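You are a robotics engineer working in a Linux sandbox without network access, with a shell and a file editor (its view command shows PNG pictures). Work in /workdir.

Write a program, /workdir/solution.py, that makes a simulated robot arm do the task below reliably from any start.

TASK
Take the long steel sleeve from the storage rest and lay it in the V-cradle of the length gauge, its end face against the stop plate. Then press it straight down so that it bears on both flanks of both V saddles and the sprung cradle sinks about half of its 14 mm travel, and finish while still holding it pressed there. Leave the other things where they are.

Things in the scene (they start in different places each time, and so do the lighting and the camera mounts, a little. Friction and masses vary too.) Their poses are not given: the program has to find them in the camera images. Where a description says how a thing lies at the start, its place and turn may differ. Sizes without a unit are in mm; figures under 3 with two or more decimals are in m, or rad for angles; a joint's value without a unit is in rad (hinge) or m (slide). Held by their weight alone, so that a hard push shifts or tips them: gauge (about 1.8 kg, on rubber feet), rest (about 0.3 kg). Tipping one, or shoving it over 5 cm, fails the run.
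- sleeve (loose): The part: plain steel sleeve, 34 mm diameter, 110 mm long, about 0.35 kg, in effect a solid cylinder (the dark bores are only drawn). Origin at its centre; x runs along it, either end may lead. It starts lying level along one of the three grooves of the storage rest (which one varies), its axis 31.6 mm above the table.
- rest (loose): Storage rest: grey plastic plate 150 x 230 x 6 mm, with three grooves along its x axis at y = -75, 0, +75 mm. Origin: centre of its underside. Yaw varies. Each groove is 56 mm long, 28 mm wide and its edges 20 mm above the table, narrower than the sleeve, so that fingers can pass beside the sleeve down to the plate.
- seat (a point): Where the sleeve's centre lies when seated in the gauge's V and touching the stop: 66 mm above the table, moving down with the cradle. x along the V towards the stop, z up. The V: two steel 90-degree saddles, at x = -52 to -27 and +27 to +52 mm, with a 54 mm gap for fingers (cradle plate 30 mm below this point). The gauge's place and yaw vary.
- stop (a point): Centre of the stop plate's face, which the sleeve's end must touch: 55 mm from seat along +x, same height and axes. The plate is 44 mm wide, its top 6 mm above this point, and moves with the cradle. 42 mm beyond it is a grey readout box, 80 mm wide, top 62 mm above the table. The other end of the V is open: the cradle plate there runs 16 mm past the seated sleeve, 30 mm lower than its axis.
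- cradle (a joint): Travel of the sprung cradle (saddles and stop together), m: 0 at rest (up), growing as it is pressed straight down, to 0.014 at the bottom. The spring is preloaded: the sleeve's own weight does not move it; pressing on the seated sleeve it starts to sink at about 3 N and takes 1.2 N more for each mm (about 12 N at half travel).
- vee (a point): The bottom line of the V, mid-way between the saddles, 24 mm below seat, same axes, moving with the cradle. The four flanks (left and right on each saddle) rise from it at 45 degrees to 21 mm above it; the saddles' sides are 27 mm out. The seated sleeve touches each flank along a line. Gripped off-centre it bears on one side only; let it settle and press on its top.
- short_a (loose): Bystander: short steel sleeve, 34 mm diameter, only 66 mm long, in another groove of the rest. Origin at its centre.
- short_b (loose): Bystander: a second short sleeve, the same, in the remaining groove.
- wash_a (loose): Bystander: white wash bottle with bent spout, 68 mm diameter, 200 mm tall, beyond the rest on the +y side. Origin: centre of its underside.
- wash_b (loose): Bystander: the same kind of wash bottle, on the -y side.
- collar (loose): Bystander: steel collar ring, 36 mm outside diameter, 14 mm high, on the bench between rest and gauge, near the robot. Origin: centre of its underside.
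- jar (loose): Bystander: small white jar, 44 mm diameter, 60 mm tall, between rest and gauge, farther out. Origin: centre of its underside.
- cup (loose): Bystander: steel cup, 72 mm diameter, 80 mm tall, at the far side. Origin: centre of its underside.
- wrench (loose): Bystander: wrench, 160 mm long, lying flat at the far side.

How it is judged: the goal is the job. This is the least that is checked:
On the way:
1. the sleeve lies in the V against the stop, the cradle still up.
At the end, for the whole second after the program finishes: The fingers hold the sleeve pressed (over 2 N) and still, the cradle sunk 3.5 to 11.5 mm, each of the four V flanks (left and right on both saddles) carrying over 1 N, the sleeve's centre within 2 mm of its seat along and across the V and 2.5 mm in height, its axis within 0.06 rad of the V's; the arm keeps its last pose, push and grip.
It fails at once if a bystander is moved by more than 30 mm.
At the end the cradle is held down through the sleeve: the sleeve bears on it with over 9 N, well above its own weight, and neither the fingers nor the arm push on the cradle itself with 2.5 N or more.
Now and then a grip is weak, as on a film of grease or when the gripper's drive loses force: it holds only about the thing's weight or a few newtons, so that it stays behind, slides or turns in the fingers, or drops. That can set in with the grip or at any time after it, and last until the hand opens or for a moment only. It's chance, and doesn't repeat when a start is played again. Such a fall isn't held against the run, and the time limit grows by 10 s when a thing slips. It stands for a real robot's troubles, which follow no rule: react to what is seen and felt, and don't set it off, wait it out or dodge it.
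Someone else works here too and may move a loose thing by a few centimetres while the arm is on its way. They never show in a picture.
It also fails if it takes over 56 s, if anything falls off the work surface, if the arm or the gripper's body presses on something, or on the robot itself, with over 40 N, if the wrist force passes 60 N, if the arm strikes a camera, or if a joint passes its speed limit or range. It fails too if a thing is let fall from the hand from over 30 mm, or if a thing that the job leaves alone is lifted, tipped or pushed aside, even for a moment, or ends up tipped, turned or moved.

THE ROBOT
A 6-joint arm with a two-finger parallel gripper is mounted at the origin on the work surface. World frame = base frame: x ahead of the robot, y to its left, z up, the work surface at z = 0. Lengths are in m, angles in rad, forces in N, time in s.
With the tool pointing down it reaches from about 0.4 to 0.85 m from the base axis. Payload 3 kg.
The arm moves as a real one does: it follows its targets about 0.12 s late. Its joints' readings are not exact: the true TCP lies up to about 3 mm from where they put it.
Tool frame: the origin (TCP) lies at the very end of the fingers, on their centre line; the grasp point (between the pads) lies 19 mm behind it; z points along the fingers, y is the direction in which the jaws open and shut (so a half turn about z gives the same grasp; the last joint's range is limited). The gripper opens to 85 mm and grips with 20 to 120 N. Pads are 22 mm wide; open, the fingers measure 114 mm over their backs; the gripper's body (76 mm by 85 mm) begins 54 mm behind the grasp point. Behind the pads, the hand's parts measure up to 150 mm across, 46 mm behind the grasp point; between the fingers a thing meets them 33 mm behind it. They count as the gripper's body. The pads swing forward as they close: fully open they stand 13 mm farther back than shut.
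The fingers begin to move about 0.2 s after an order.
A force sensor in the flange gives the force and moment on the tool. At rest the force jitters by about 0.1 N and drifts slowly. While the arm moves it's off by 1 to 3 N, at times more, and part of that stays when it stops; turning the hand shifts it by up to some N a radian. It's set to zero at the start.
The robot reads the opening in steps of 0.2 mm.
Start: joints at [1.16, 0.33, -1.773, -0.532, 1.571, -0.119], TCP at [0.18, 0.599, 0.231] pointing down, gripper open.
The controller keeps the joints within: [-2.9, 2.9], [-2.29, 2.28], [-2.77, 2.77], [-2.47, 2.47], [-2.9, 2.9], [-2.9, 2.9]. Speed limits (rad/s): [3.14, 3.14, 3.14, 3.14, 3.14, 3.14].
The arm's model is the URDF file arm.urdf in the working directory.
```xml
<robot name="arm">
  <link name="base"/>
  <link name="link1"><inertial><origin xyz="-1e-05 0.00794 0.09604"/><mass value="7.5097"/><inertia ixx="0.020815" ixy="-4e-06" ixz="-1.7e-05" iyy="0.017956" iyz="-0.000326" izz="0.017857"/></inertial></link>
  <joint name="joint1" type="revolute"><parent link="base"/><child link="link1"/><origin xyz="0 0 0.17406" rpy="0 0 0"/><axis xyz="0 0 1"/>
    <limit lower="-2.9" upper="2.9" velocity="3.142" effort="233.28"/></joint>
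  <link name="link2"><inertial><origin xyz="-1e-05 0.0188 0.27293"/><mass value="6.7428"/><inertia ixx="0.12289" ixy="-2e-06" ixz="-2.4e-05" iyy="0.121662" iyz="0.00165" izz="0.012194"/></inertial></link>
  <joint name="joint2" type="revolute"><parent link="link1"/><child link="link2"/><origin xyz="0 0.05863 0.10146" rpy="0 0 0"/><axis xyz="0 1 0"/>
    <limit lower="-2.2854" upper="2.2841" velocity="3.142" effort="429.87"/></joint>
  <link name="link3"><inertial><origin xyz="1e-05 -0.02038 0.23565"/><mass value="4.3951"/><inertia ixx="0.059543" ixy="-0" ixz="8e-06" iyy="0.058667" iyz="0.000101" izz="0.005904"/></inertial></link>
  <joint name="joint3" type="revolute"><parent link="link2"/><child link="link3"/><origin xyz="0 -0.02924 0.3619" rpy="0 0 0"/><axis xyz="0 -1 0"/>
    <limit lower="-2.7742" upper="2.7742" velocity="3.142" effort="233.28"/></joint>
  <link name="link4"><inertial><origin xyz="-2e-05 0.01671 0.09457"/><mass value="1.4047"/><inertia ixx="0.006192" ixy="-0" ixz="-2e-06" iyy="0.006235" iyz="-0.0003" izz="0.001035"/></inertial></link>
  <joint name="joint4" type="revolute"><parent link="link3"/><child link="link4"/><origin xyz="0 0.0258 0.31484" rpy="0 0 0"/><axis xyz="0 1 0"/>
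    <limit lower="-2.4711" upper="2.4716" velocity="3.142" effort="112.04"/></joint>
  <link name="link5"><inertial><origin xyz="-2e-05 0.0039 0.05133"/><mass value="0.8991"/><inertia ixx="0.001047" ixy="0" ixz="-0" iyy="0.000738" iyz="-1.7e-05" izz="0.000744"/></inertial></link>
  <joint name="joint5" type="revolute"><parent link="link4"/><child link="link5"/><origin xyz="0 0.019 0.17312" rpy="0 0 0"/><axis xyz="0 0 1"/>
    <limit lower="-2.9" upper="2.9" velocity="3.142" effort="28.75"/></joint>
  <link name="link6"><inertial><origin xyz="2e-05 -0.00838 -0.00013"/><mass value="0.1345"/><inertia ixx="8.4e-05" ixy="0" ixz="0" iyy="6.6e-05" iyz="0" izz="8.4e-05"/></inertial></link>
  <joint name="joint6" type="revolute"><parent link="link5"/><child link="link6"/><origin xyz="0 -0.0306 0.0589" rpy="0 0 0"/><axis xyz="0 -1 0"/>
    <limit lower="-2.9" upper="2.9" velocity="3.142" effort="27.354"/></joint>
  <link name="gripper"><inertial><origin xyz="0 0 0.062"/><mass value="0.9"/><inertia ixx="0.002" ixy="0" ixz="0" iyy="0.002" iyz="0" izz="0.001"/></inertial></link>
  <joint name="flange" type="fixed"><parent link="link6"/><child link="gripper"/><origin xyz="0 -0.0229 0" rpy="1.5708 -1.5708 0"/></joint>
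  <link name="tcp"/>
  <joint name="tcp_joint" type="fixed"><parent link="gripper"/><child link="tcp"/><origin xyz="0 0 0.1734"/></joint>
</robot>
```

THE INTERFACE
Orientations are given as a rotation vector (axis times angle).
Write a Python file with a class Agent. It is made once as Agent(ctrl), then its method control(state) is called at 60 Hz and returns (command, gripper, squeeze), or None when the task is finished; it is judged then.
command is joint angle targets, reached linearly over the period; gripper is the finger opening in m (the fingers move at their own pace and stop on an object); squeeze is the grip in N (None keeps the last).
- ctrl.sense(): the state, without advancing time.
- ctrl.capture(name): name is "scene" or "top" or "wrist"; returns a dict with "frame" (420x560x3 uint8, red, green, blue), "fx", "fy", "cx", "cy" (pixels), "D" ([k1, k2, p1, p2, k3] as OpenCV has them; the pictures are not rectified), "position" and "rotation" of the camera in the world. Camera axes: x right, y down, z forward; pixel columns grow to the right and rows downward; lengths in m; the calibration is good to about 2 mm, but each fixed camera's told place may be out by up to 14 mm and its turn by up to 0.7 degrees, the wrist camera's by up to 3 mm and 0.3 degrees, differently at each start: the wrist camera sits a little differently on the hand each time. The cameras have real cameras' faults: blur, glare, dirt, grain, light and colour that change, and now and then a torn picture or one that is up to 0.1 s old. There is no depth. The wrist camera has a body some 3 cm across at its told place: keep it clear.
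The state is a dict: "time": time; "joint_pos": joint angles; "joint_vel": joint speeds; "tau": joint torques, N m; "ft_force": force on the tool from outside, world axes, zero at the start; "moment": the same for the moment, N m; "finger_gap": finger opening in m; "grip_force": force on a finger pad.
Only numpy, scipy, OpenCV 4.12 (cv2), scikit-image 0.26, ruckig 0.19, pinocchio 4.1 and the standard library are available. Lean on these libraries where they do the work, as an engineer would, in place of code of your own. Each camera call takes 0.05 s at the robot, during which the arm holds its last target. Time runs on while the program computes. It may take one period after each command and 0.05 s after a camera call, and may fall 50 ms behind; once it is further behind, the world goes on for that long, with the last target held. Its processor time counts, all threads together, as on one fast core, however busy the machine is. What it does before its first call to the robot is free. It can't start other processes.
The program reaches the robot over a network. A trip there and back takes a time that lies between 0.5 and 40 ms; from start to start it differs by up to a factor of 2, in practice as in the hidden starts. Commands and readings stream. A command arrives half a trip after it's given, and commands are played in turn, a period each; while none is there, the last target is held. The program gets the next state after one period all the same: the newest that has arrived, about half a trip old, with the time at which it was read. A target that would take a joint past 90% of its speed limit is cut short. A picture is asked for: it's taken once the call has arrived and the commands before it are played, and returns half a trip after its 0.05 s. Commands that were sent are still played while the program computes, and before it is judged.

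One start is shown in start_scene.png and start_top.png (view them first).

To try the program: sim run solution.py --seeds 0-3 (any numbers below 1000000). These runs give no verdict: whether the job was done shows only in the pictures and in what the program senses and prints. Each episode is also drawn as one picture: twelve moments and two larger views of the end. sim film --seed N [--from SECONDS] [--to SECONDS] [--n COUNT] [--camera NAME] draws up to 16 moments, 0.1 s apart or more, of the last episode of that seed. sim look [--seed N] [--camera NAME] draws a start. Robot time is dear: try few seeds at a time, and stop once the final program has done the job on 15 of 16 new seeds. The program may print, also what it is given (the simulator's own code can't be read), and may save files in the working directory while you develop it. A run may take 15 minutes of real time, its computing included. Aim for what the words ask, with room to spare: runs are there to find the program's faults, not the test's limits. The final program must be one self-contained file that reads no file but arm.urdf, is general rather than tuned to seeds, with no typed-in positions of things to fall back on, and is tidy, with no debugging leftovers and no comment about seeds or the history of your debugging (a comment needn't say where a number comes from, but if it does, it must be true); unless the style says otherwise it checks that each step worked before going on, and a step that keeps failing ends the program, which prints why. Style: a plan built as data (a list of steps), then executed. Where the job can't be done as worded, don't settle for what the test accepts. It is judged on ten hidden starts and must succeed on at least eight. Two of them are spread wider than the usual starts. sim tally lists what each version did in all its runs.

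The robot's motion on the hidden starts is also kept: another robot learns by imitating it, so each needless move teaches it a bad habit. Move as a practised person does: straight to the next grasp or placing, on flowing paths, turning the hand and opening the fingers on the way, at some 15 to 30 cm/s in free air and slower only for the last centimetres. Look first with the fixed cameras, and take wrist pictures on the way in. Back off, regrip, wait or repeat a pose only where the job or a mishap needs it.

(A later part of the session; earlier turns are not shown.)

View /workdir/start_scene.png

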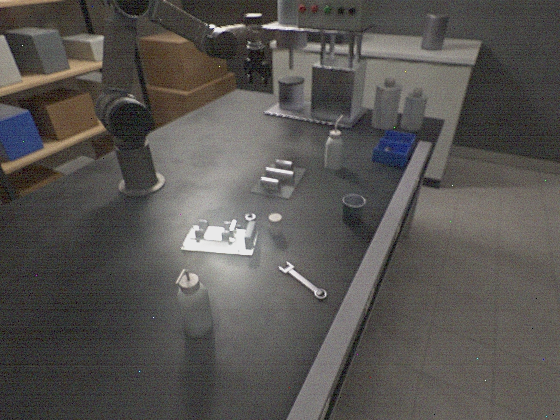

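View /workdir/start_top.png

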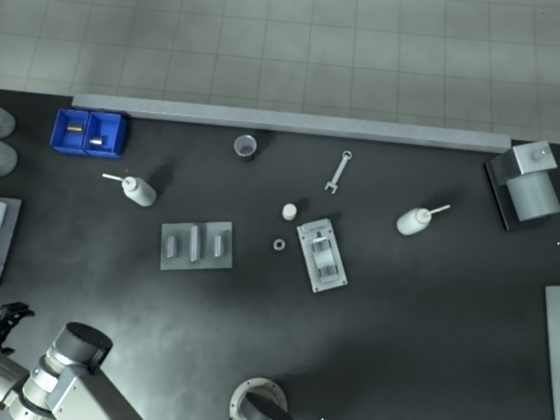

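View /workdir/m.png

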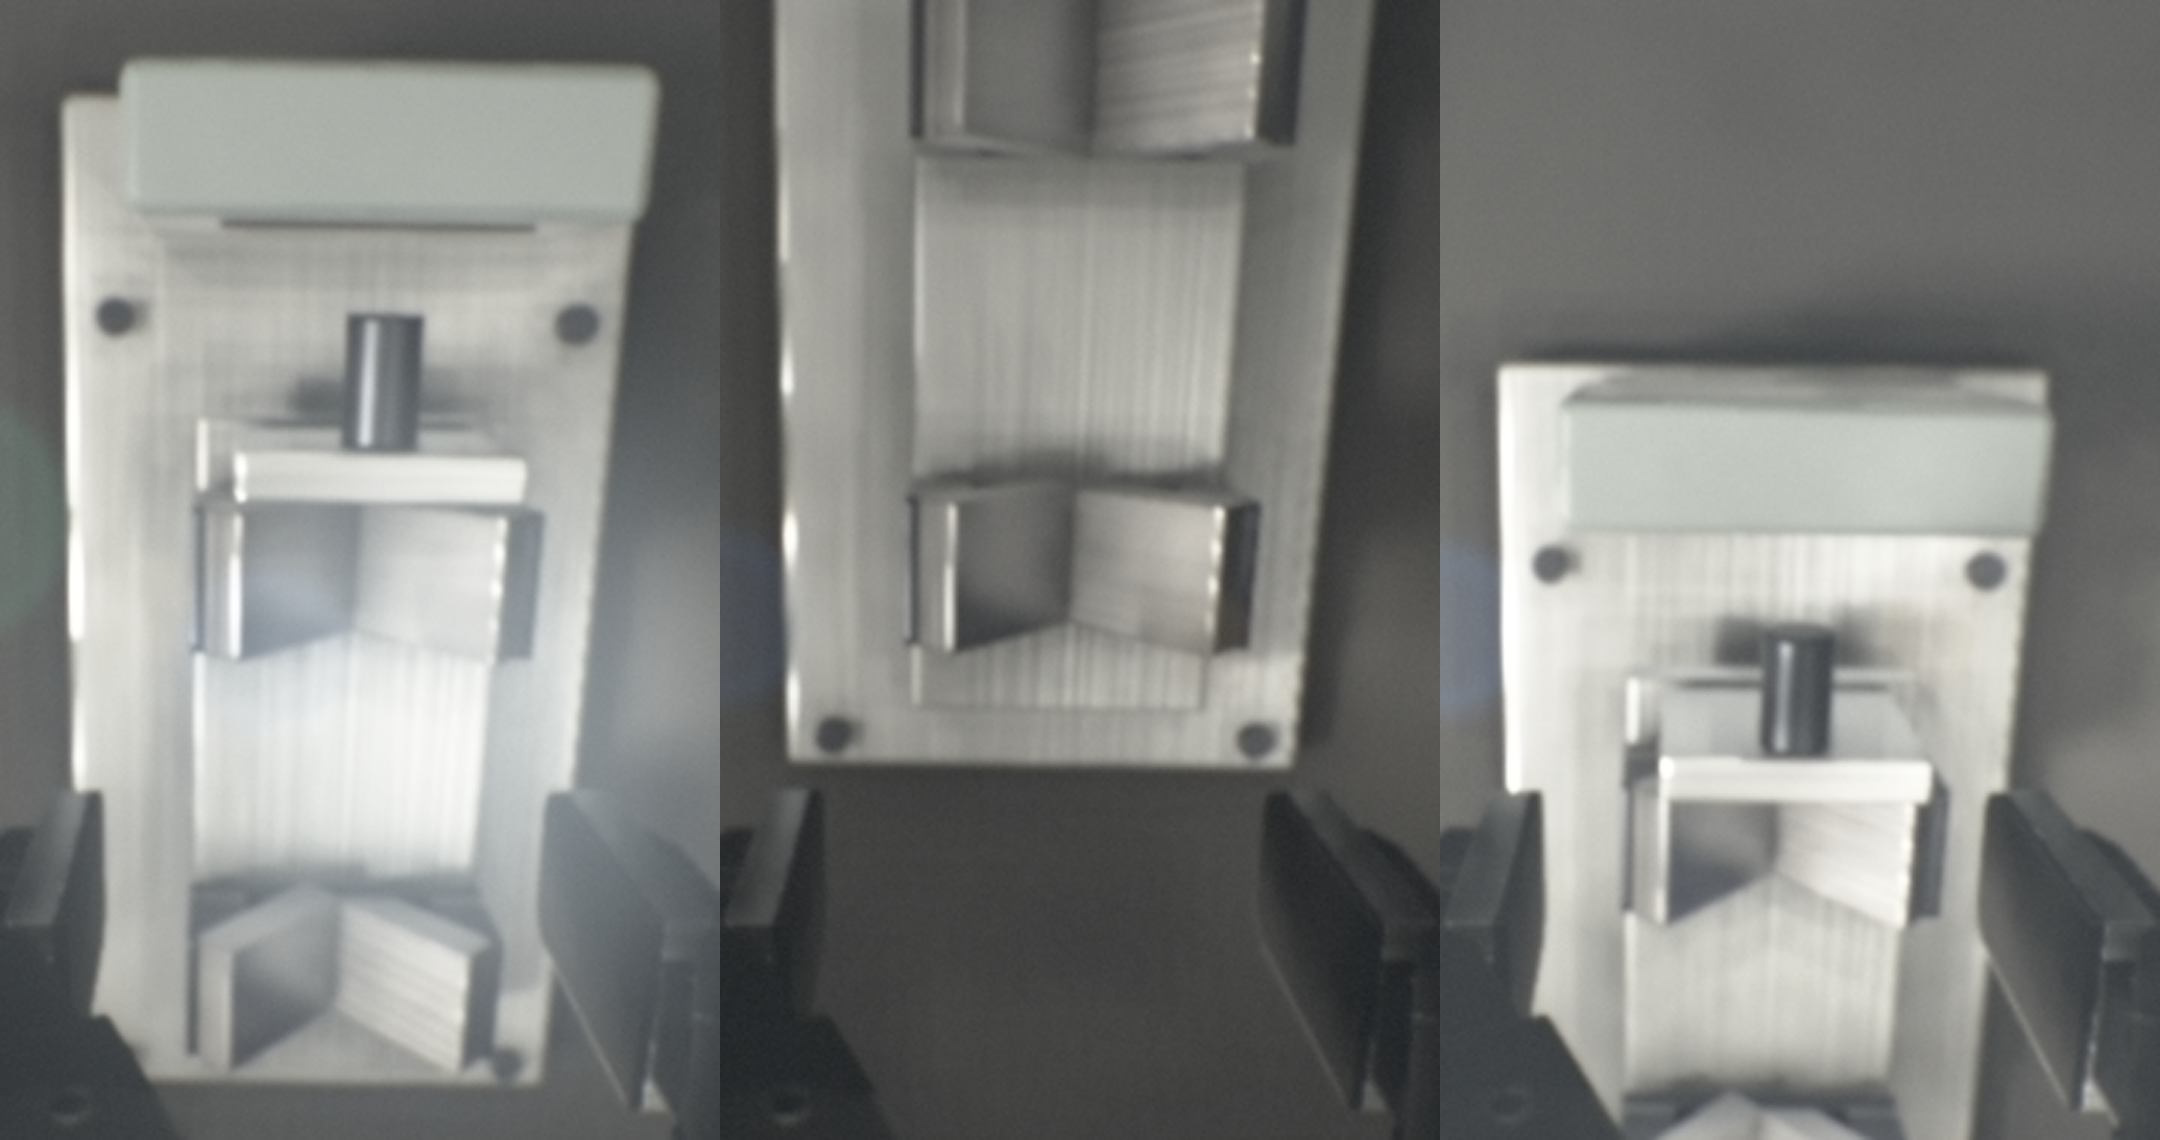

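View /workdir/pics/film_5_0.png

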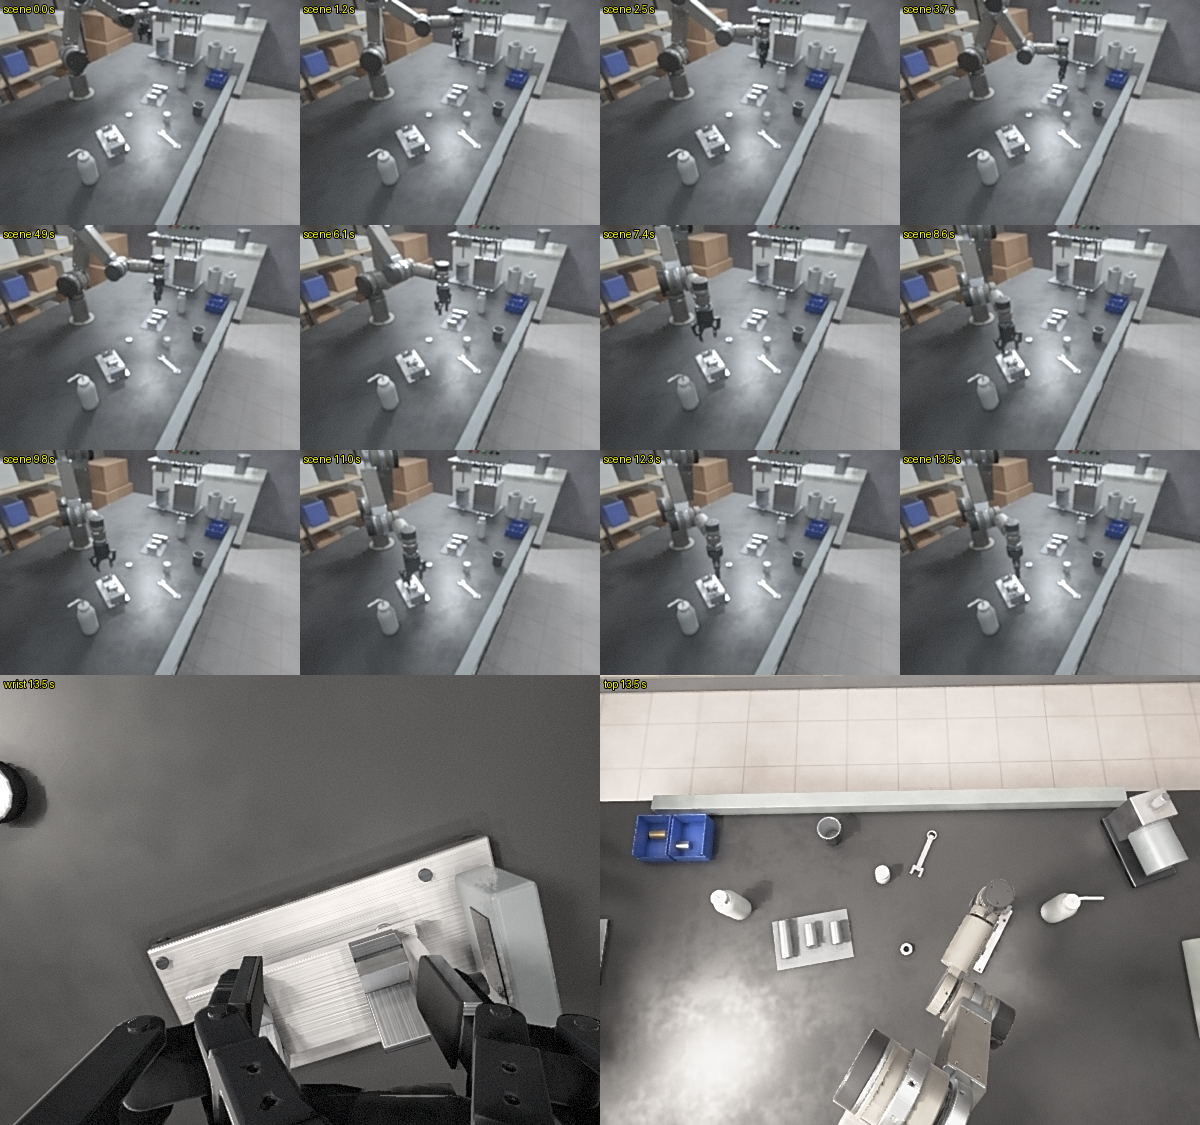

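```bash
cd /workdir; cat > tri.py <<'E'
import pickle,numpy as np,cv2
from scipy.spatial.transform import Rotation as Ro
from scipy.optimize import least_squares
np.set_printoptions(precision=1,suppress=True)
W=pickle.load(open('data/w_9948.pkl','rb'))
def ray(c,uv):
    K=np.array([[c['fx'],0,c['cx']],[0,c['fy'],c['cy']],[0,0,1]])
    n=cv2.undistortPoints(np.array([[uv]],float),K,c['D'])[0,0];d=Ro.from_rotvec(c['rotation']).apply([*n,1]);return c['position'],d/np.linalg.norm(d)
def tri(rs):
    A=sum(np.eye(3)-np.outer(d,d) for o,d in rs);b=sum((np.eye(3)-np.outer(d,d))@o for o,d in rs);return np.linalg.solve(A,b)
def r(u,v): return ray(W[5+u//720],((u%720+.5)/3-.5+210,(v+.5)/3-.5))
F=dict(sFL=[(115,316),(1550,564)],sFR=[(577,324),(1986,570)],sNR=[(503,1062),(1255,740)],bFL=[(62,96),(1499,366)],bNR=[(540,1085),(1293,768)],
stopNL=[(235,499),(1660,798)],stopNR=[(524,503),(1930,802)],stopFL=[(236,452),(1660,757)],stopFR=[(527,458),(1932,762)],
boxFL=[(123,59),(1565,402)],boxFR=[(660,68),(2052,412)],boxNL=[(126,208),(1565,528)],boxNR=[(643,216),(2041,535)],pinL=[(348,314),(1762,636)],pinR=[(423,316),(1831,637)],
vF=[(354,630),(1090,152),(1776,872)],vFL=[(240,660),(962,140),(1668,923)],vFR=[(495,662),(1254,143),(1907,927)],vFRo=[(531,657),(1293,144),(1938,915)],vNL=[(232,1072),(953,652)],vNR=[(462,1074),(1212,653)])
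P={k:tri([r(*p) for p in v]) for k,v in F.items()}
o=(P['vFL']+P['vFR']+P['vNL']+P['vNR'])/4;o[2]=0;d=P['sFR']-P['sNR'];a=np.arctan2(d[1],d[0]);print(o*1e3,a)
for k,p in P.items():print(k,Ro.from_rotvec([0,0,-a]).apply(p-o)*1e3)
# fingertips in camera
c=W[5]
E
python tri.py
```

```text
[ 535.7 -264.4    0. ] -0.45530843146350897
sFL [94.5 45.9 14. ]
sFR [ 94.6 -44.3  13.7]
sNR [-72.4 -44.3  13.8]
bFL [134.2  55.8  13. ]
bNR [-78.9 -53.5  13.3]
stopNL [67.6 23.  71.4]
stopNR [ 67.9 -20.9  72. ]
stopFL [74.7 23.1 71.1]
stopFR [ 74.6 -20.9  71.4]
boxFL [130.5  39.8  62.3]
boxFR [130.4 -37.2  64.2]
boxNL [110.1  39.8  60.3]
boxNR [110.4 -38.3  61. ]
pinL [95.   7.2 70.2]
pinR [95.  -3.8 70. ]
vF [39.8  0.1 42.7]
vFL [38.8 21.3 60.6]
vFR [ 39.2 -21.5  61.3]
vFRo [ 39.5 -28.2  58. ]
vNL [-39.4  21.2  63.3]
vNR [-38.7 -21.   64. ]
```

```bash
cd /workdir; mkdir -p tops; for s in $(seq 100 147); do f=$(sim look --seed $s --camera top | awk '{print $2}'); mv $f tops/$s.png; done; ls tops | wc -l
cat > part_vision.py <<'E'
"""Lay the long sleeve in the length gauge, against the stop, and hold it pressed down.

The top camera finds the rest and the gauge roughly, the wrist camera finds them exactly, and
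the force sensor finds the V, the stop and the cradle's travel. PLAN lists the steps.

A pose is (x, y, z, yaw) in the world. The tool always points down, its x axis along the yaw.
"""
from collections import Counter, deque, namedtuple

import cv2
import numpy as np
import pinocchio as pin
from ruckig import InputParameter, OutputParameter, Result, Ruckig, Synchronization

cv2.setNumThreads(1)

MM = 1e-3
PERIOD = 1 / 60

RADIUS = 17 * MM
HALF_LENGTH = 55 * MM
GROOVES = (-75 * MM, 0.0, 75 * MM)
REST_TOP = 6 * MM
GROOVE_HEIGHT = 31.6 * MM
SEAT_HEIGHT = 66 * MM


class StepFailed(Exception):
    """A step did not do its job; `resume` names the step to go on from."""

    def __init__(self, reason, resume=None):
        super().__init__(reason)
        self.resume = resume


# ---------------------------------------------------------------- geometry

def wrap(angle, period=2 * np.pi):
    return (angle + period / 2) % period - period / 2


def turn(yaw):
    c, s = np.cos(yaw), np.sin(yaw)
    return np.array([[c, -s, 0], [s, c, 0], [0, 0, 1]])


def to_world(pose, points):
    return np.asarray(points) @ turn(pose[3]).T + pose[:3]


def to_local(pose, points):
    return (np.asarray(points) - pose[:3]) @ turn(pose[3])


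def shifted(pose, x=0.0, y=0.0, z=0.0):
    """The pose moved along its own axes."""
    return np.append(to_world(pose, (x, y, z)), pose[3])


def at_height(pose, z):
    return np.array([pose[0], pose[1], z, pose[3]])


def rectangle(x0, x1, half_width, z):
    corners = [(x0, -half_width, z), (x1, -half_width, z), (x1, half_width, z), (x0, half_width, z)]
    return list(zip(corners, corners[1:] + corners[:1]))


def mirrored(*lines):
    """The lines, and their mirror images across y = 0."""
    return [np.multiply(line, (1, side, 1)) for line in lines for side in (1, -1)]


PIECE = 22 * MM


def edge_model(lines_mm, piece=PIECE):
    """Lines cut into short pieces: an array [piece, end, xyz] in metres."""
    pieces = []
    for a, b in np.array(lines_mm, float) * MM:
        ends = np.linspace(a, b, 1 + max(1, round(np.linalg.norm(b - a) / piece)))
        pieces += zip(ends[:-1], ends[1:])
    return np.array(pieces)


REST_EDGES = edge_model(rectangle(-75, 75, 115, 6))

# The gauge's origin is on the table below the seat.
GAUGE_EDGES = edge_model(
    rectangle(-92, 122, 54, 12)  # base
    + rectangle(97, 119, 40, 62)  # readout box
    + mirrored(((27, 28, 58), (52, 28, 58)), ((-52, 28, 58), (-27, 28, 58)))  # saddles' sides
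    + mirrored(*[((x, 10, 58), (x, 28, 58)) for x in (-52, -27, 27)])  # saddles' ends
    + [((x, -22, 72), (x, 22, 72)) for x in (55, 62)]  # stop plate
    + mirrored(((63, 6, 66), (82, 6, 66))))  # pin behind the stop


def finger_edges(gap):
    """The pads' outlines as the wrist camera sees them, in the hand's frame (z up)."""
    y, z = gap / 2 / MM, tip_setback(gap) / MM
    return edge_model(mirrored(((11, y, z), (-11, y, z)), ((-11, y, z), (-11, y, z + 30)),
                               ((11, y + 1, z), (11, y + 6, z))), piece=8 * MM)


def tip_setback(gap):
    """How far the fingertips stand behind the TCP at this opening."""
    return 13 * MM * (gap / (85 * MM)) ** 2.5


def sleeve_outline(pose, eye):
    """Edge pieces of the sleeve at `pose` seen from `eye`: its sides, its +x end, its -x end."""
    _, y, z = to_local(pose, eye)
    spread = np.arccos(RADIUS / np.hypot(y, z))
    angles = np.arctan2(y, z) + spread * np.array([-1, -0.6, -0.3, 0, 0.3, 0.6, 1])
    ring = RADIUS * np.column_stack([0 * angles, np.sin(angles), np.cos(angles)])
    front, back = ring + (HALF_LENGTH, 0, 0), ring - (HALF_LENGTH, 0, 0)
    sides = edge_model([(back[i] / MM, front[i] / MM) for i in (0, -1)])
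    return sides, *(np.stack([rim[1:-2], rim[2:-1]], axis=1) for rim in (front, back))


# ---------------------------------------------------------------- vision

class View:
    """One rectified grey picture, with the camera that took it."""

    _rectifiers = {}

    def __init__(self, shot, mount_error=(0, 0, 0)):
        self.eye = np.asarray(shot["position"]) - mount_error
        self.focal = shot["fx"]
        K = np.array([[shot["fx"], 0, shot["cx"]], [0, shot["fy"], shot["cy"]], [0, 0, 1]])
        R = cv2.Rodrigues(np.asarray(shot["rotation"], float))[0]
        self.matrix = K @ np.column_stack([R.T, -R.T @ self.eye])
        grey = cv2.cvtColor(shot["frame"], cv2.COLOR_RGB2GRAY).astype(np.float32)
        if self.focal not in self._rectifiers:
            self._rectifiers[self.focal] = cv2.initUndistortRectifyMap(
                K, np.asarray(shot["D"]), None, K, grey.shape[::-1], cv2.CV_32FC1)
        self.grey = cv2.remap(grey, *self._rectifiers[self.focal], cv2.INTER_LINEAR, borderValue=np.nan)

    def project(self, points):
        h = points @ self.matrix[:, :3].T + self.matrix[:, 3]
        return h[..., :2] / h[..., 2:]

    def hide(self, points):
        """Ignore the part of the picture that these points span."""
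        hull = cv2.convexHull(self.project(points).round().astype(np.int32))
        cv2.fillConvexPoly(self.grey, hull, np.nan)

    def smoothed(self, centre, cell):
        """The picture blurred to suit a map with this cell size around `centre`."""
        pixels = cell * self.focal / np.linalg.norm(self.eye - centre[:3])
        return cv2.GaussianBlur(self.grey, (7, 7), 0.45 * pixels)

    def level_map(self, image, pose, half, cell):
        """The image laid on the level plane through `pose`: columns along its x, rows along its y."""
        axes = cell * turn(pose[3])[:, :2]
        plane = np.vstack([np.column_stack([axes, pose[:3] - axes @ half]), (0, 0, 1)])
        return cv2.warpPerspective(image, self.matrix @ plane, (2 * half[0] + 1, 2 * half[1] + 1),
                                   flags=cv2.INTER_LINEAR | cv2.WARP_INVERSE_MAP, borderValue=np.nan)


def slopes(image, knee):
    """Gradients along columns and rows, levelling off towards 1 above `knee` grey levels a cell."""
    gx = cv2.patchNaNs(cv2.Sobel(image, cv2.CV_32F, 1, 0, scale=1 / 8))
    gy = cv2.patchNaNs(cv2.Sobel(image, cv2.CV_32F, 0, 1, scale=1 / 8))
    size = cv2.magnitude(gx, gy) + knee
    return gx / size, gy / size


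def window(image, x, y, span, cell):
    """The cells within `span` cells of the point (x, y) of a level map."""
    row, col = image.shape[0] // 2 + round(y / cell), image.shape[1] // 2 + round(x / cell)
    return image[row - span[1]:row + span[1] + 1, col - span[0]:col + span[0] + 1]


def best_cell(scores, pose, cell):
    """(score, pose) of the best cell of a score map centred on `pose`."""
    _, score, _, (col, row) = cv2.minMaxLoc(scores)
    return score, shifted(pose, (col - scores.shape[1] // 2) * cell, (row - scores.shape[0] // 2) * cell)


def best(matches):
    return max(matches, key=lambda match: match[0])


def match_edges(view, edges, guess, reach, turns, cell):
    """Slide an edge model about the guess; gives the best (score, pose) for each turn."""
    image = view.smoothed(guess, cell)
    centres = edges.mean(axis=1)
    along_x = np.abs(edges[:, 1] - edges[:, 0]).argmax(axis=1) == 0
    upper = centres[:, 2] > centres[:, 2].min() + 20 * MM
    span, length = np.full(2, round(reach / cell)), round(PIECE / cell) | 1
    half = span + 2 + (np.abs(centres[:, :2]).max(axis=0) / cell).astype(int)
    matches = []
    for angle in turns:
        pose = guess + (0, 0, 0, angle)
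        scores = np.zeros(2 * span + 1, np.float32)
        for layer in filter(np.any, (upper, ~upper)):
            gx, gy = slopes(view.level_map(image, shifted(pose, z=centres[layer, 2].mean()), half, cell), 5)
            strength = np.abs(cv2.blur(gx, (1, length))), np.abs(cv2.blur(gy, (length, 1)))
            for (x, y, _), kind in zip(centres[layer].tolist(), along_x[layer].tolist()):
                scores += window(strength[kind], x, y, span, cell)
        matches.append(best_cell(scores / len(edges), pose, cell))
    return matches


def sleeve_scores(view, image, pose, reach, cell):
    """Score map for the sleeve lying along the pose's x: lengthwise stripes that stop at both ends."""
    span = np.round(np.divide(reach, cell)).astype(int)
    half = span + (round(90 * MM / cell), round(30 * MM / cell))
    gx, gy = slopes(view.level_map(image, shifted(pose, z=RADIUS / 2), half, cell), 15)
    width = round(2 * RADIUS / cell) | 1
    stripes = cv2.blur(np.abs(cv2.blur(gy, (round(16 * MM / cell) | 1, 1))), (1, width))
    ends = cv2.dilate(cv2.blur(np.abs(gx), (1, width)), np.ones((1, 3)))
    body = np.array([window(stripes, x, 0, span, cell) for x in np.linspace(-44, 44, 5) * MM])
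    breaks = np.max([window(ends, x, 0, span, cell) for x in np.arange(-36, 37, 6) * MM], axis=0)
    faces = np.array([window(ends, x, 0, span, cell) for x in (-HALF_LENGTH, HALF_LENGTH)])
    beyond = np.mean([window(stripes, x, 0, span, cell) for x in (-70 * MM, 70 * MM)], axis=0)
    return (body.min(axis=0) + body.mean(axis=0) + faces.min(axis=0) + faces.mean(axis=0) - beyond - breaks) / 2


def edge_offsets(view, ends, radius):
    """For pieces given in pixels: their normals, the offset of the edge near each, and its contrast."""
    along = ends[:, 1] - ends[:, 0]
    normals = along[:, ::-1] * (1, -1) / np.linalg.norm(along, axis=1, keepdims=True)
    steps = np.arange(-radius - 1, radius + 1.1, 0.25)
    grid = (ends[:, 0, None, None] + steps[:, None, None] * normals[:, None, None]
            + np.linspace(0.1, 0.9, 12)[:, None] * along[:, None, None]).astype(np.float32)
    profiles = cv2.remap(view.grey, grid.reshape(len(ends), -1, 2), None, cv2.INTER_LINEAR, borderValue=np.nan)
    profiles = profiles.reshape(grid.shape[:3]).mean(axis=2)
    contrast, steps = np.abs(profiles[:, 8:] - profiles[:, :-8]), steps[4:-4]
    peaks = np.nan_to_num(contrast * np.exp(-(steps / radius) ** 2)).argmax(axis=1)
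    hidden = np.isnan(contrast).any(axis=1)
    return normals, steps[peaks], np.where(hidden, np.nan, contrast[np.arange(len(ends)), peaks])


def fit_edges(view, edges, guess, freedom=(10 * MM, 10 * MM, 1 * MM, 0.1), radii=(6, 4, 3)):
    """Pull an edge model onto the picture's edges by robust least squares.

    `freedom` is how uncertain the guess is along its own x, y, z and yaw. Gives the pose, and the
    share of the visible pieces that lie on an edge.
    """
    def pixels(change):
        pose = shifted(guess, *change[:3]) + (0, 0, 0, change[3])
        return pose, view.project(to_world(pose, edges))

    change, prior = np.zeros(4), np.diag(np.array(freedom) ** -2.0)
    for radius in radii:
        ends = pixels(change)[1]
        normals, offsets, contrast = edge_offsets(view, ends, radius)
        J = np.column_stack([((pixels(change + nudge)[1] - ends).mean(axis=1) * normals).sum(axis=1) / 1e-5
                             for nudge in 1e-5 * np.eye(4)])
        trust = np.clip(np.nan_to_num(contrast) / 15, 0, 1) ** 2
        misses = offsets
        for scale in np.linspace(radius, 0.8, 5):
            weighted = J.T * trust / (1 + (misses / scale) ** 2)
            step = np.linalg.solve(weighted @ J + prior, weighted @ offsets - prior @ change)
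            misses = offsets - J @ step
        change += step
    hits = np.sum((np.abs(misses) < 1.8) & (contrast > 4))
    return pixels(change)[0], hits / max(np.isfinite(contrast).sum(), len(edges) / 3)


def find_anywhere(view, edges, period):
    """(score, pose) of a modelled thing anywhere on the table ahead of the robot."""
    centre = np.array([0.55, 0, 0, 0])
    rough = match_edges(view, edges, centre, 0.48, np.arange(0, period, np.radians(6)), 5 * MM)
    rough.sort(key=lambda match: -match[0])
    turns = (np.arange(0, period, np.pi)[:, None] + np.radians([-3, -1.5, 0, 1.5, 3])).ravel()
    return best(best(match_edges(view, edges, pose, 40 * MM, turns, 2.5 * MM)) for _, pose in rough[:3])


def find_near(view, edges, guess):
    """(pose, share of edges seen) of a modelled thing some centimetres from the guess."""
    _, pose = best(match_edges(view, edges, at_height(guess, 0), 75 * MM, np.radians(np.arange(-21, 22, 3)), 3 * MM))
    return fit_edges(view, edges, pose)


def find_in_grooves(view, rest):
    """(score, pose) of the best match for the long sleeve in each of the rest's grooves."""
    cell = 1.5 * MM
    image = view.smoothed(rest, cell)
    grooves = [shifted(rest, 0, y, GROOVE_HEIGHT) for y in GROOVES]
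    return [best_cell(sleeve_scores(view, image, groove, (36 * MM, 0), cell), groove, cell) for groove in grooves]
E
cat > ttop.py <<'E'
import pickle,glob,time
from part_vision import *
np.set_printoptions(precision=3,suppress=True)
def draw(im,v,E,p,col,k=1):
    for a,b in v.project(to_world(p,E)): cv2.line(im,tuple((((a+.5)*k-.5)*16).astype(int)),tuple((((b+.5)*k-.5)*16).astype(int)),col,1,cv2.LINE_AA,4)
def base(v,k=1): return cv2.resize(cv2.cvtColor(np.nan_to_num(v.grey).astype('u1'),cv2.COLOR_GRAY2BGR),None,fx=k,fy=k,interpolation=cv2.INTER_CUBIC)
if __name__=='__main__':
  c=pickle.load(open('data/s_25523.pkl','rb'))['top'];O=[]
  for f in sorted(glob.glob('tops/*')):
    c['frame']=cv2.imread(f)[...,::-1].copy();t=time.time();v=View(c)
    rs,r=find_anywhere(v,REST_EDGES,np.pi);gs,g=find_anywhere(v,GAUGE_EDGES,2*np.pi);M=find_in_grooves(v,r);t=time.time()-t
    fl=best(match_edges(v,GAUGE_EDGES,g,.04,[np.pi],.0025))[0];r[3]=wrap(r[3],np.pi);g[3]=wrap(g[3])
    print(f,'%.2f %.2f flip %.2f'%(rs,gs,fl),r,g,np.sort([m[0] for m in M]),'%.2f'%t)
    im=base(v);draw(im,v,REST_EDGES,r,(0,255,0));draw(im,v,edge_model(rectangle(97,119,40,62)),g,(0,0,255));s=best(M)[1];draw(im,v,np.vstack(sleeve_outline(s,v.eye)[1:]),s,(0,0,255));O.append(im[140:320,120:420])
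  cv2.imwrite('m.png',np.vstack([np.hstack(O[i:i+6]) for i in range(0,48,6)]))
E
python ttop.py
```

View /workdir/m.png

```text
48
tops/100.png 0.78 0.73 flip 0.62 [0.592 0.266 0.    0.288] [ 0.586 -0.162  0.    -0.497] [0.246 0.254 0.658] 0.47
tops/101.png 0.71 0.74 flip 0.58 [ 0.45   0.313  0.    -0.236] [ 0.468 -0.194  0.    -0.052] [0.2   0.379 0.751] 0.28
tops/102.png 0.77 0.72 flip 0.64 [0.492 0.247 0.    0.026] [ 0.439 -0.162  0.    -0.236] [0.121 0.317 0.86 ] 0.28
tops/103.png 0.80 0.78 flip 0.66 [0.476 0.274 0.    0.079] [ 0.416 -0.155  0.     0.367] [0.262 0.345 0.536] 0.28
tops/104.png 0.68 0.72 flip 0.64 [ 0.588  0.383  0.    -0.079] [ 0.645 -0.056  0.    -0.445] [0.181 0.226 0.624] 0.32
tops/105.png 0.80 0.69 flip 0.62 [ 0.552  0.264  0.    -0.052] [ 0.56  -0.085  0.    -0.052] [0.251 0.353 0.634] 0.27
tops/106.png 0.74 0.67 flip 0.60 [ 0.56   0.202  0.    -0.288] [ 0.545 -0.243  0.    -0.131] [0.286 0.336 0.732] 0.27
tops/107.png 0.85 0.75 flip 0.63 [0.515 0.133 0.    0.314] [ 0.532 -0.254  0.     0.236] [0.336 0.345 0.63 ] 0.29
tops/108.png 0.70 0.71 flip 0.62 [ 0.515  0.26   0.    -0.079] [ 0.407 -0.207  0.    -0.026] [0.183 0.224 0.675] 0.28
tops/109.png 0.79 0.72 flip 0.55 [0.472 0.268 0.    0.079] [ 0.5   -0.092  0.    -0.131] [0.287 0.344 0.724] 0.29
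tops/110.png 0.79 0.75 flip 0.56 [0.544 0.294 0.    0.079] [ 0.605 -0.181  0.    -0.052] [0.407 0.408 0.712] 0.27
tops/111.png 0.74 0.71 flip 0.63 [0.616 0.166 0.    0.393] [ 0.581 -0.265  0.     0.236] [0.234 0.289 0.462] 0.27
tops/112.png 0.73 0.68 flip 0.59 [ 0.509  0.213  0.    -0.262] [ 0.481 -0.176  0.    -0.628] [0.129 0.302 0.461] 0.26
tops/113.png 0.77 0.76 flip 0.60 [ 0.522  0.335  0.    -0.34 ] [ 0.433 -0.178  0.     0.   ] [0.169 0.336 0.43 ] 0.28
tops/114.png 0.72 0.67 flip 0.57 [ 0.525  0.194  0.    -0.052] [ 0.524 -0.303  0.     0.157] [0.283 0.296 0.803] 0.27
tops/115.png 0.60 0.61 flip 0.57 [ 0.485  0.198  0.    -0.105] [ 0.55  -0.194  0.     0.288] [0.179 0.199 0.386] 0.26
tops/116.png 0.71 0.72 flip 0.63 [0.48  0.128 0.    0.026] [ 0.44  -0.274  0.     0.471] [0.272 0.337 0.608] 0.29
tops/117.png 0.74 0.71 flip 0.66 [ 0.501  0.204  0.    -0.079] [ 0.546 -0.251  0.    -0.157] [0.41  0.423 0.712] 0.31
tops/118.png 0.81 0.71 flip 0.58 [0.461 0.288 0.    0.236] [ 0.496 -0.047  0.    -0.393] [0.239 0.359 0.566] 0.28
tops/119.png 0.76 0.66 flip 0.52 [ 0.519  0.272  0.    -0.497] [ 0.493 -0.091  0.    -0.576] [0.307 0.353 0.595] 0.28
tops/120.png 0.82 0.74 flip 0.60 [ 0.508  0.18   0.    -0.026] [ 0.579 -0.304  0.     0.236] [0.326 0.342 0.704] 0.28
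tops/121.png 0.76 0.68 flip 0.59 [ 0.477  0.329  0.    -0.079] [ 0.488 -0.155  0.     0.079] [0.262 0.272 0.547] 0.36
tops/122.png 0.71 0.69 flip 0.63 [ 0.502  0.239  0.    -0.314] [ 0.511 -0.224  0.    -0.34 ] [0.255 0.275 0.642] 0.39
tops/123.png 0.80 0.64 flip 0.58 [ 0.469  0.28   0.    -0.157] [ 0.533 -0.23   0.    -0.34 ] [0.244 0.271 0.65 ] 0.39
tops/124.png 0.79 0.73 flip 0.56 [ 0.547  0.161  0.    -0.105] [ 0.502 -0.282  0.     0.105] [0.194 0.248 0.694] 0.40
tops/125.png 0.73 0.64 flip 0.56 [0.384 0.301 0.    0.262] [ 0.48  -0.159  0.    -0.367] [0.297 0.34  0.651] 0.40
tops/126.png 0.85 0.74 flip 0.64 [0.571 0.08  0.    0.288] [ 0.55  -0.256  0.     0.497] [0.225 0.425 0.509] 0.40
tops/127.png 0.72 0.69 flip 0.60 [0.386 0.218 0.    0.236] [ 0.365 -0.255  0.     0.445] [0.214 0.34  0.64 ] 0.40
tops/128.png 0.81 0.74 flip 0.57 [0.467 0.294 0.    0.209] [ 0.521 -0.15   0.    -0.157] [0.208 0.332 0.636] 0.39
tops/129.png 0.77 0.78 flip 0.65 [ 0.477  0.2    0.    -0.183] [ 0.404 -0.287  0.     0.34 ] [0.182 0.291 0.606] 0.40
tops/130.png 0.82 0.74 flip 0.63 [ 0.472  0.137  0.    -0.052] [ 0.43  -0.329  0.    -0.131] [0.282 0.317 0.595] 0.39
tops/131.png 0.81 0.74 flip 0.58 [ 0.536  0.296  0.    -0.105] [ 0.523 -0.177  0.    -0.55 ] [0.28  0.349 0.676] 0.35
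tops/132.png 0.82 0.77 flip 0.69 [0.55  0.147 0.    0.314] [ 0.482 -0.26   0.     0.419] [0.231 0.365 0.77 ] 0.39
tops/133.png 0.69 0.71 flip 0.63 [0.46  0.375 0.    0.105] [ 0.384 -0.108  0.    -0.157] [0.217 0.275 0.719] 0.50
tops/134.png 0.75 0.75 flip 0.61 [0.563 0.211 0.    0.393] [ 0.557 -0.27   0.    -0.209] [0.121 0.289 0.577] 0.35
tops/135.png 0.84 0.75 flip 0.66 [0.468 0.152 0.    0.   ] [ 0.507 -0.27   0.     0.524] [0.185 0.393 0.663] 0.33
tops/136.png 0.78 0.69 flip 0.52 [ 0.604  0.242  0.    -0.236] [ 0.516 -0.246  0.    -0.183] [0.262 0.431 0.602] 0.31
tops/137.png 0.78 0.71 flip 0.64 [ 0.517  0.232  0.    -0.131] [ 0.558 -0.22   0.     0.105] [0.246 0.3   0.604] 0.30
tops/138.png 0.81 0.78 flip 0.69 [ 0.494  0.147  0.    -0.236] [ 0.472 -0.256  0.     0.471] [0.38  0.421 0.693] 0.33
tops/139.png 0.78 0.67 flip 0.63 [ 0.655  0.18   0.    -0.236] [ 0.594 -0.199  0.    -0.497] [0.191 0.305 0.62 ] 0.30
tops/140.png 0.74 0.68 flip 0.59 [ 0.564  0.32   0.    -0.079] [ 0.63  -0.102  0.    -0.183] [0.411 0.437 0.677] 0.31
tops/141.png 0.80 0.70 flip 0.60 [ 0.434  0.161  0.    -0.105] [ 0.348 -0.256  0.    -0.602] [0.231 0.322 0.67 ] 0.30
tops/142.png 0.71 0.74 flip 0.67 [ 0.536  0.297  0.    -0.209] [ 0.445 -0.23   0.     0.471] [0.257 0.369 0.694] 0.40
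tops/143.png 0.65 0.73 flip 0.57 [ 0.538  0.18   0.    -0.288] [ 0.507 -0.241  0.     0.131] [0.355 0.405 0.82 ] 0.38
tops/144.png 0.73 0.74 flip 0.62 [0.479 0.203 0.    0.314] [ 0.575 -0.233  0.    -0.367] [0.206 0.206 0.505] 0.38
tops/145.png 0.72 0.73 flip 0.60 [0.509 0.22  0.    0.131] [ 0.461 -0.262  0.    -0.393] [0.121 0.296 0.512] 0.38
tops/146.png 0.83 0.69 flip 0.61 [0.489 0.107 0.    0.236] [ 0.531 -0.305  0.    -0.079] [0.384 0.387 0.656] 0.38
tops/147.png 0.77 0.74 flip 0.63 [0.467 0.22  0.    0.105] [ 0.495 -0.156  0.     0.026] [0.401 0.415 0.768] 0.31
```

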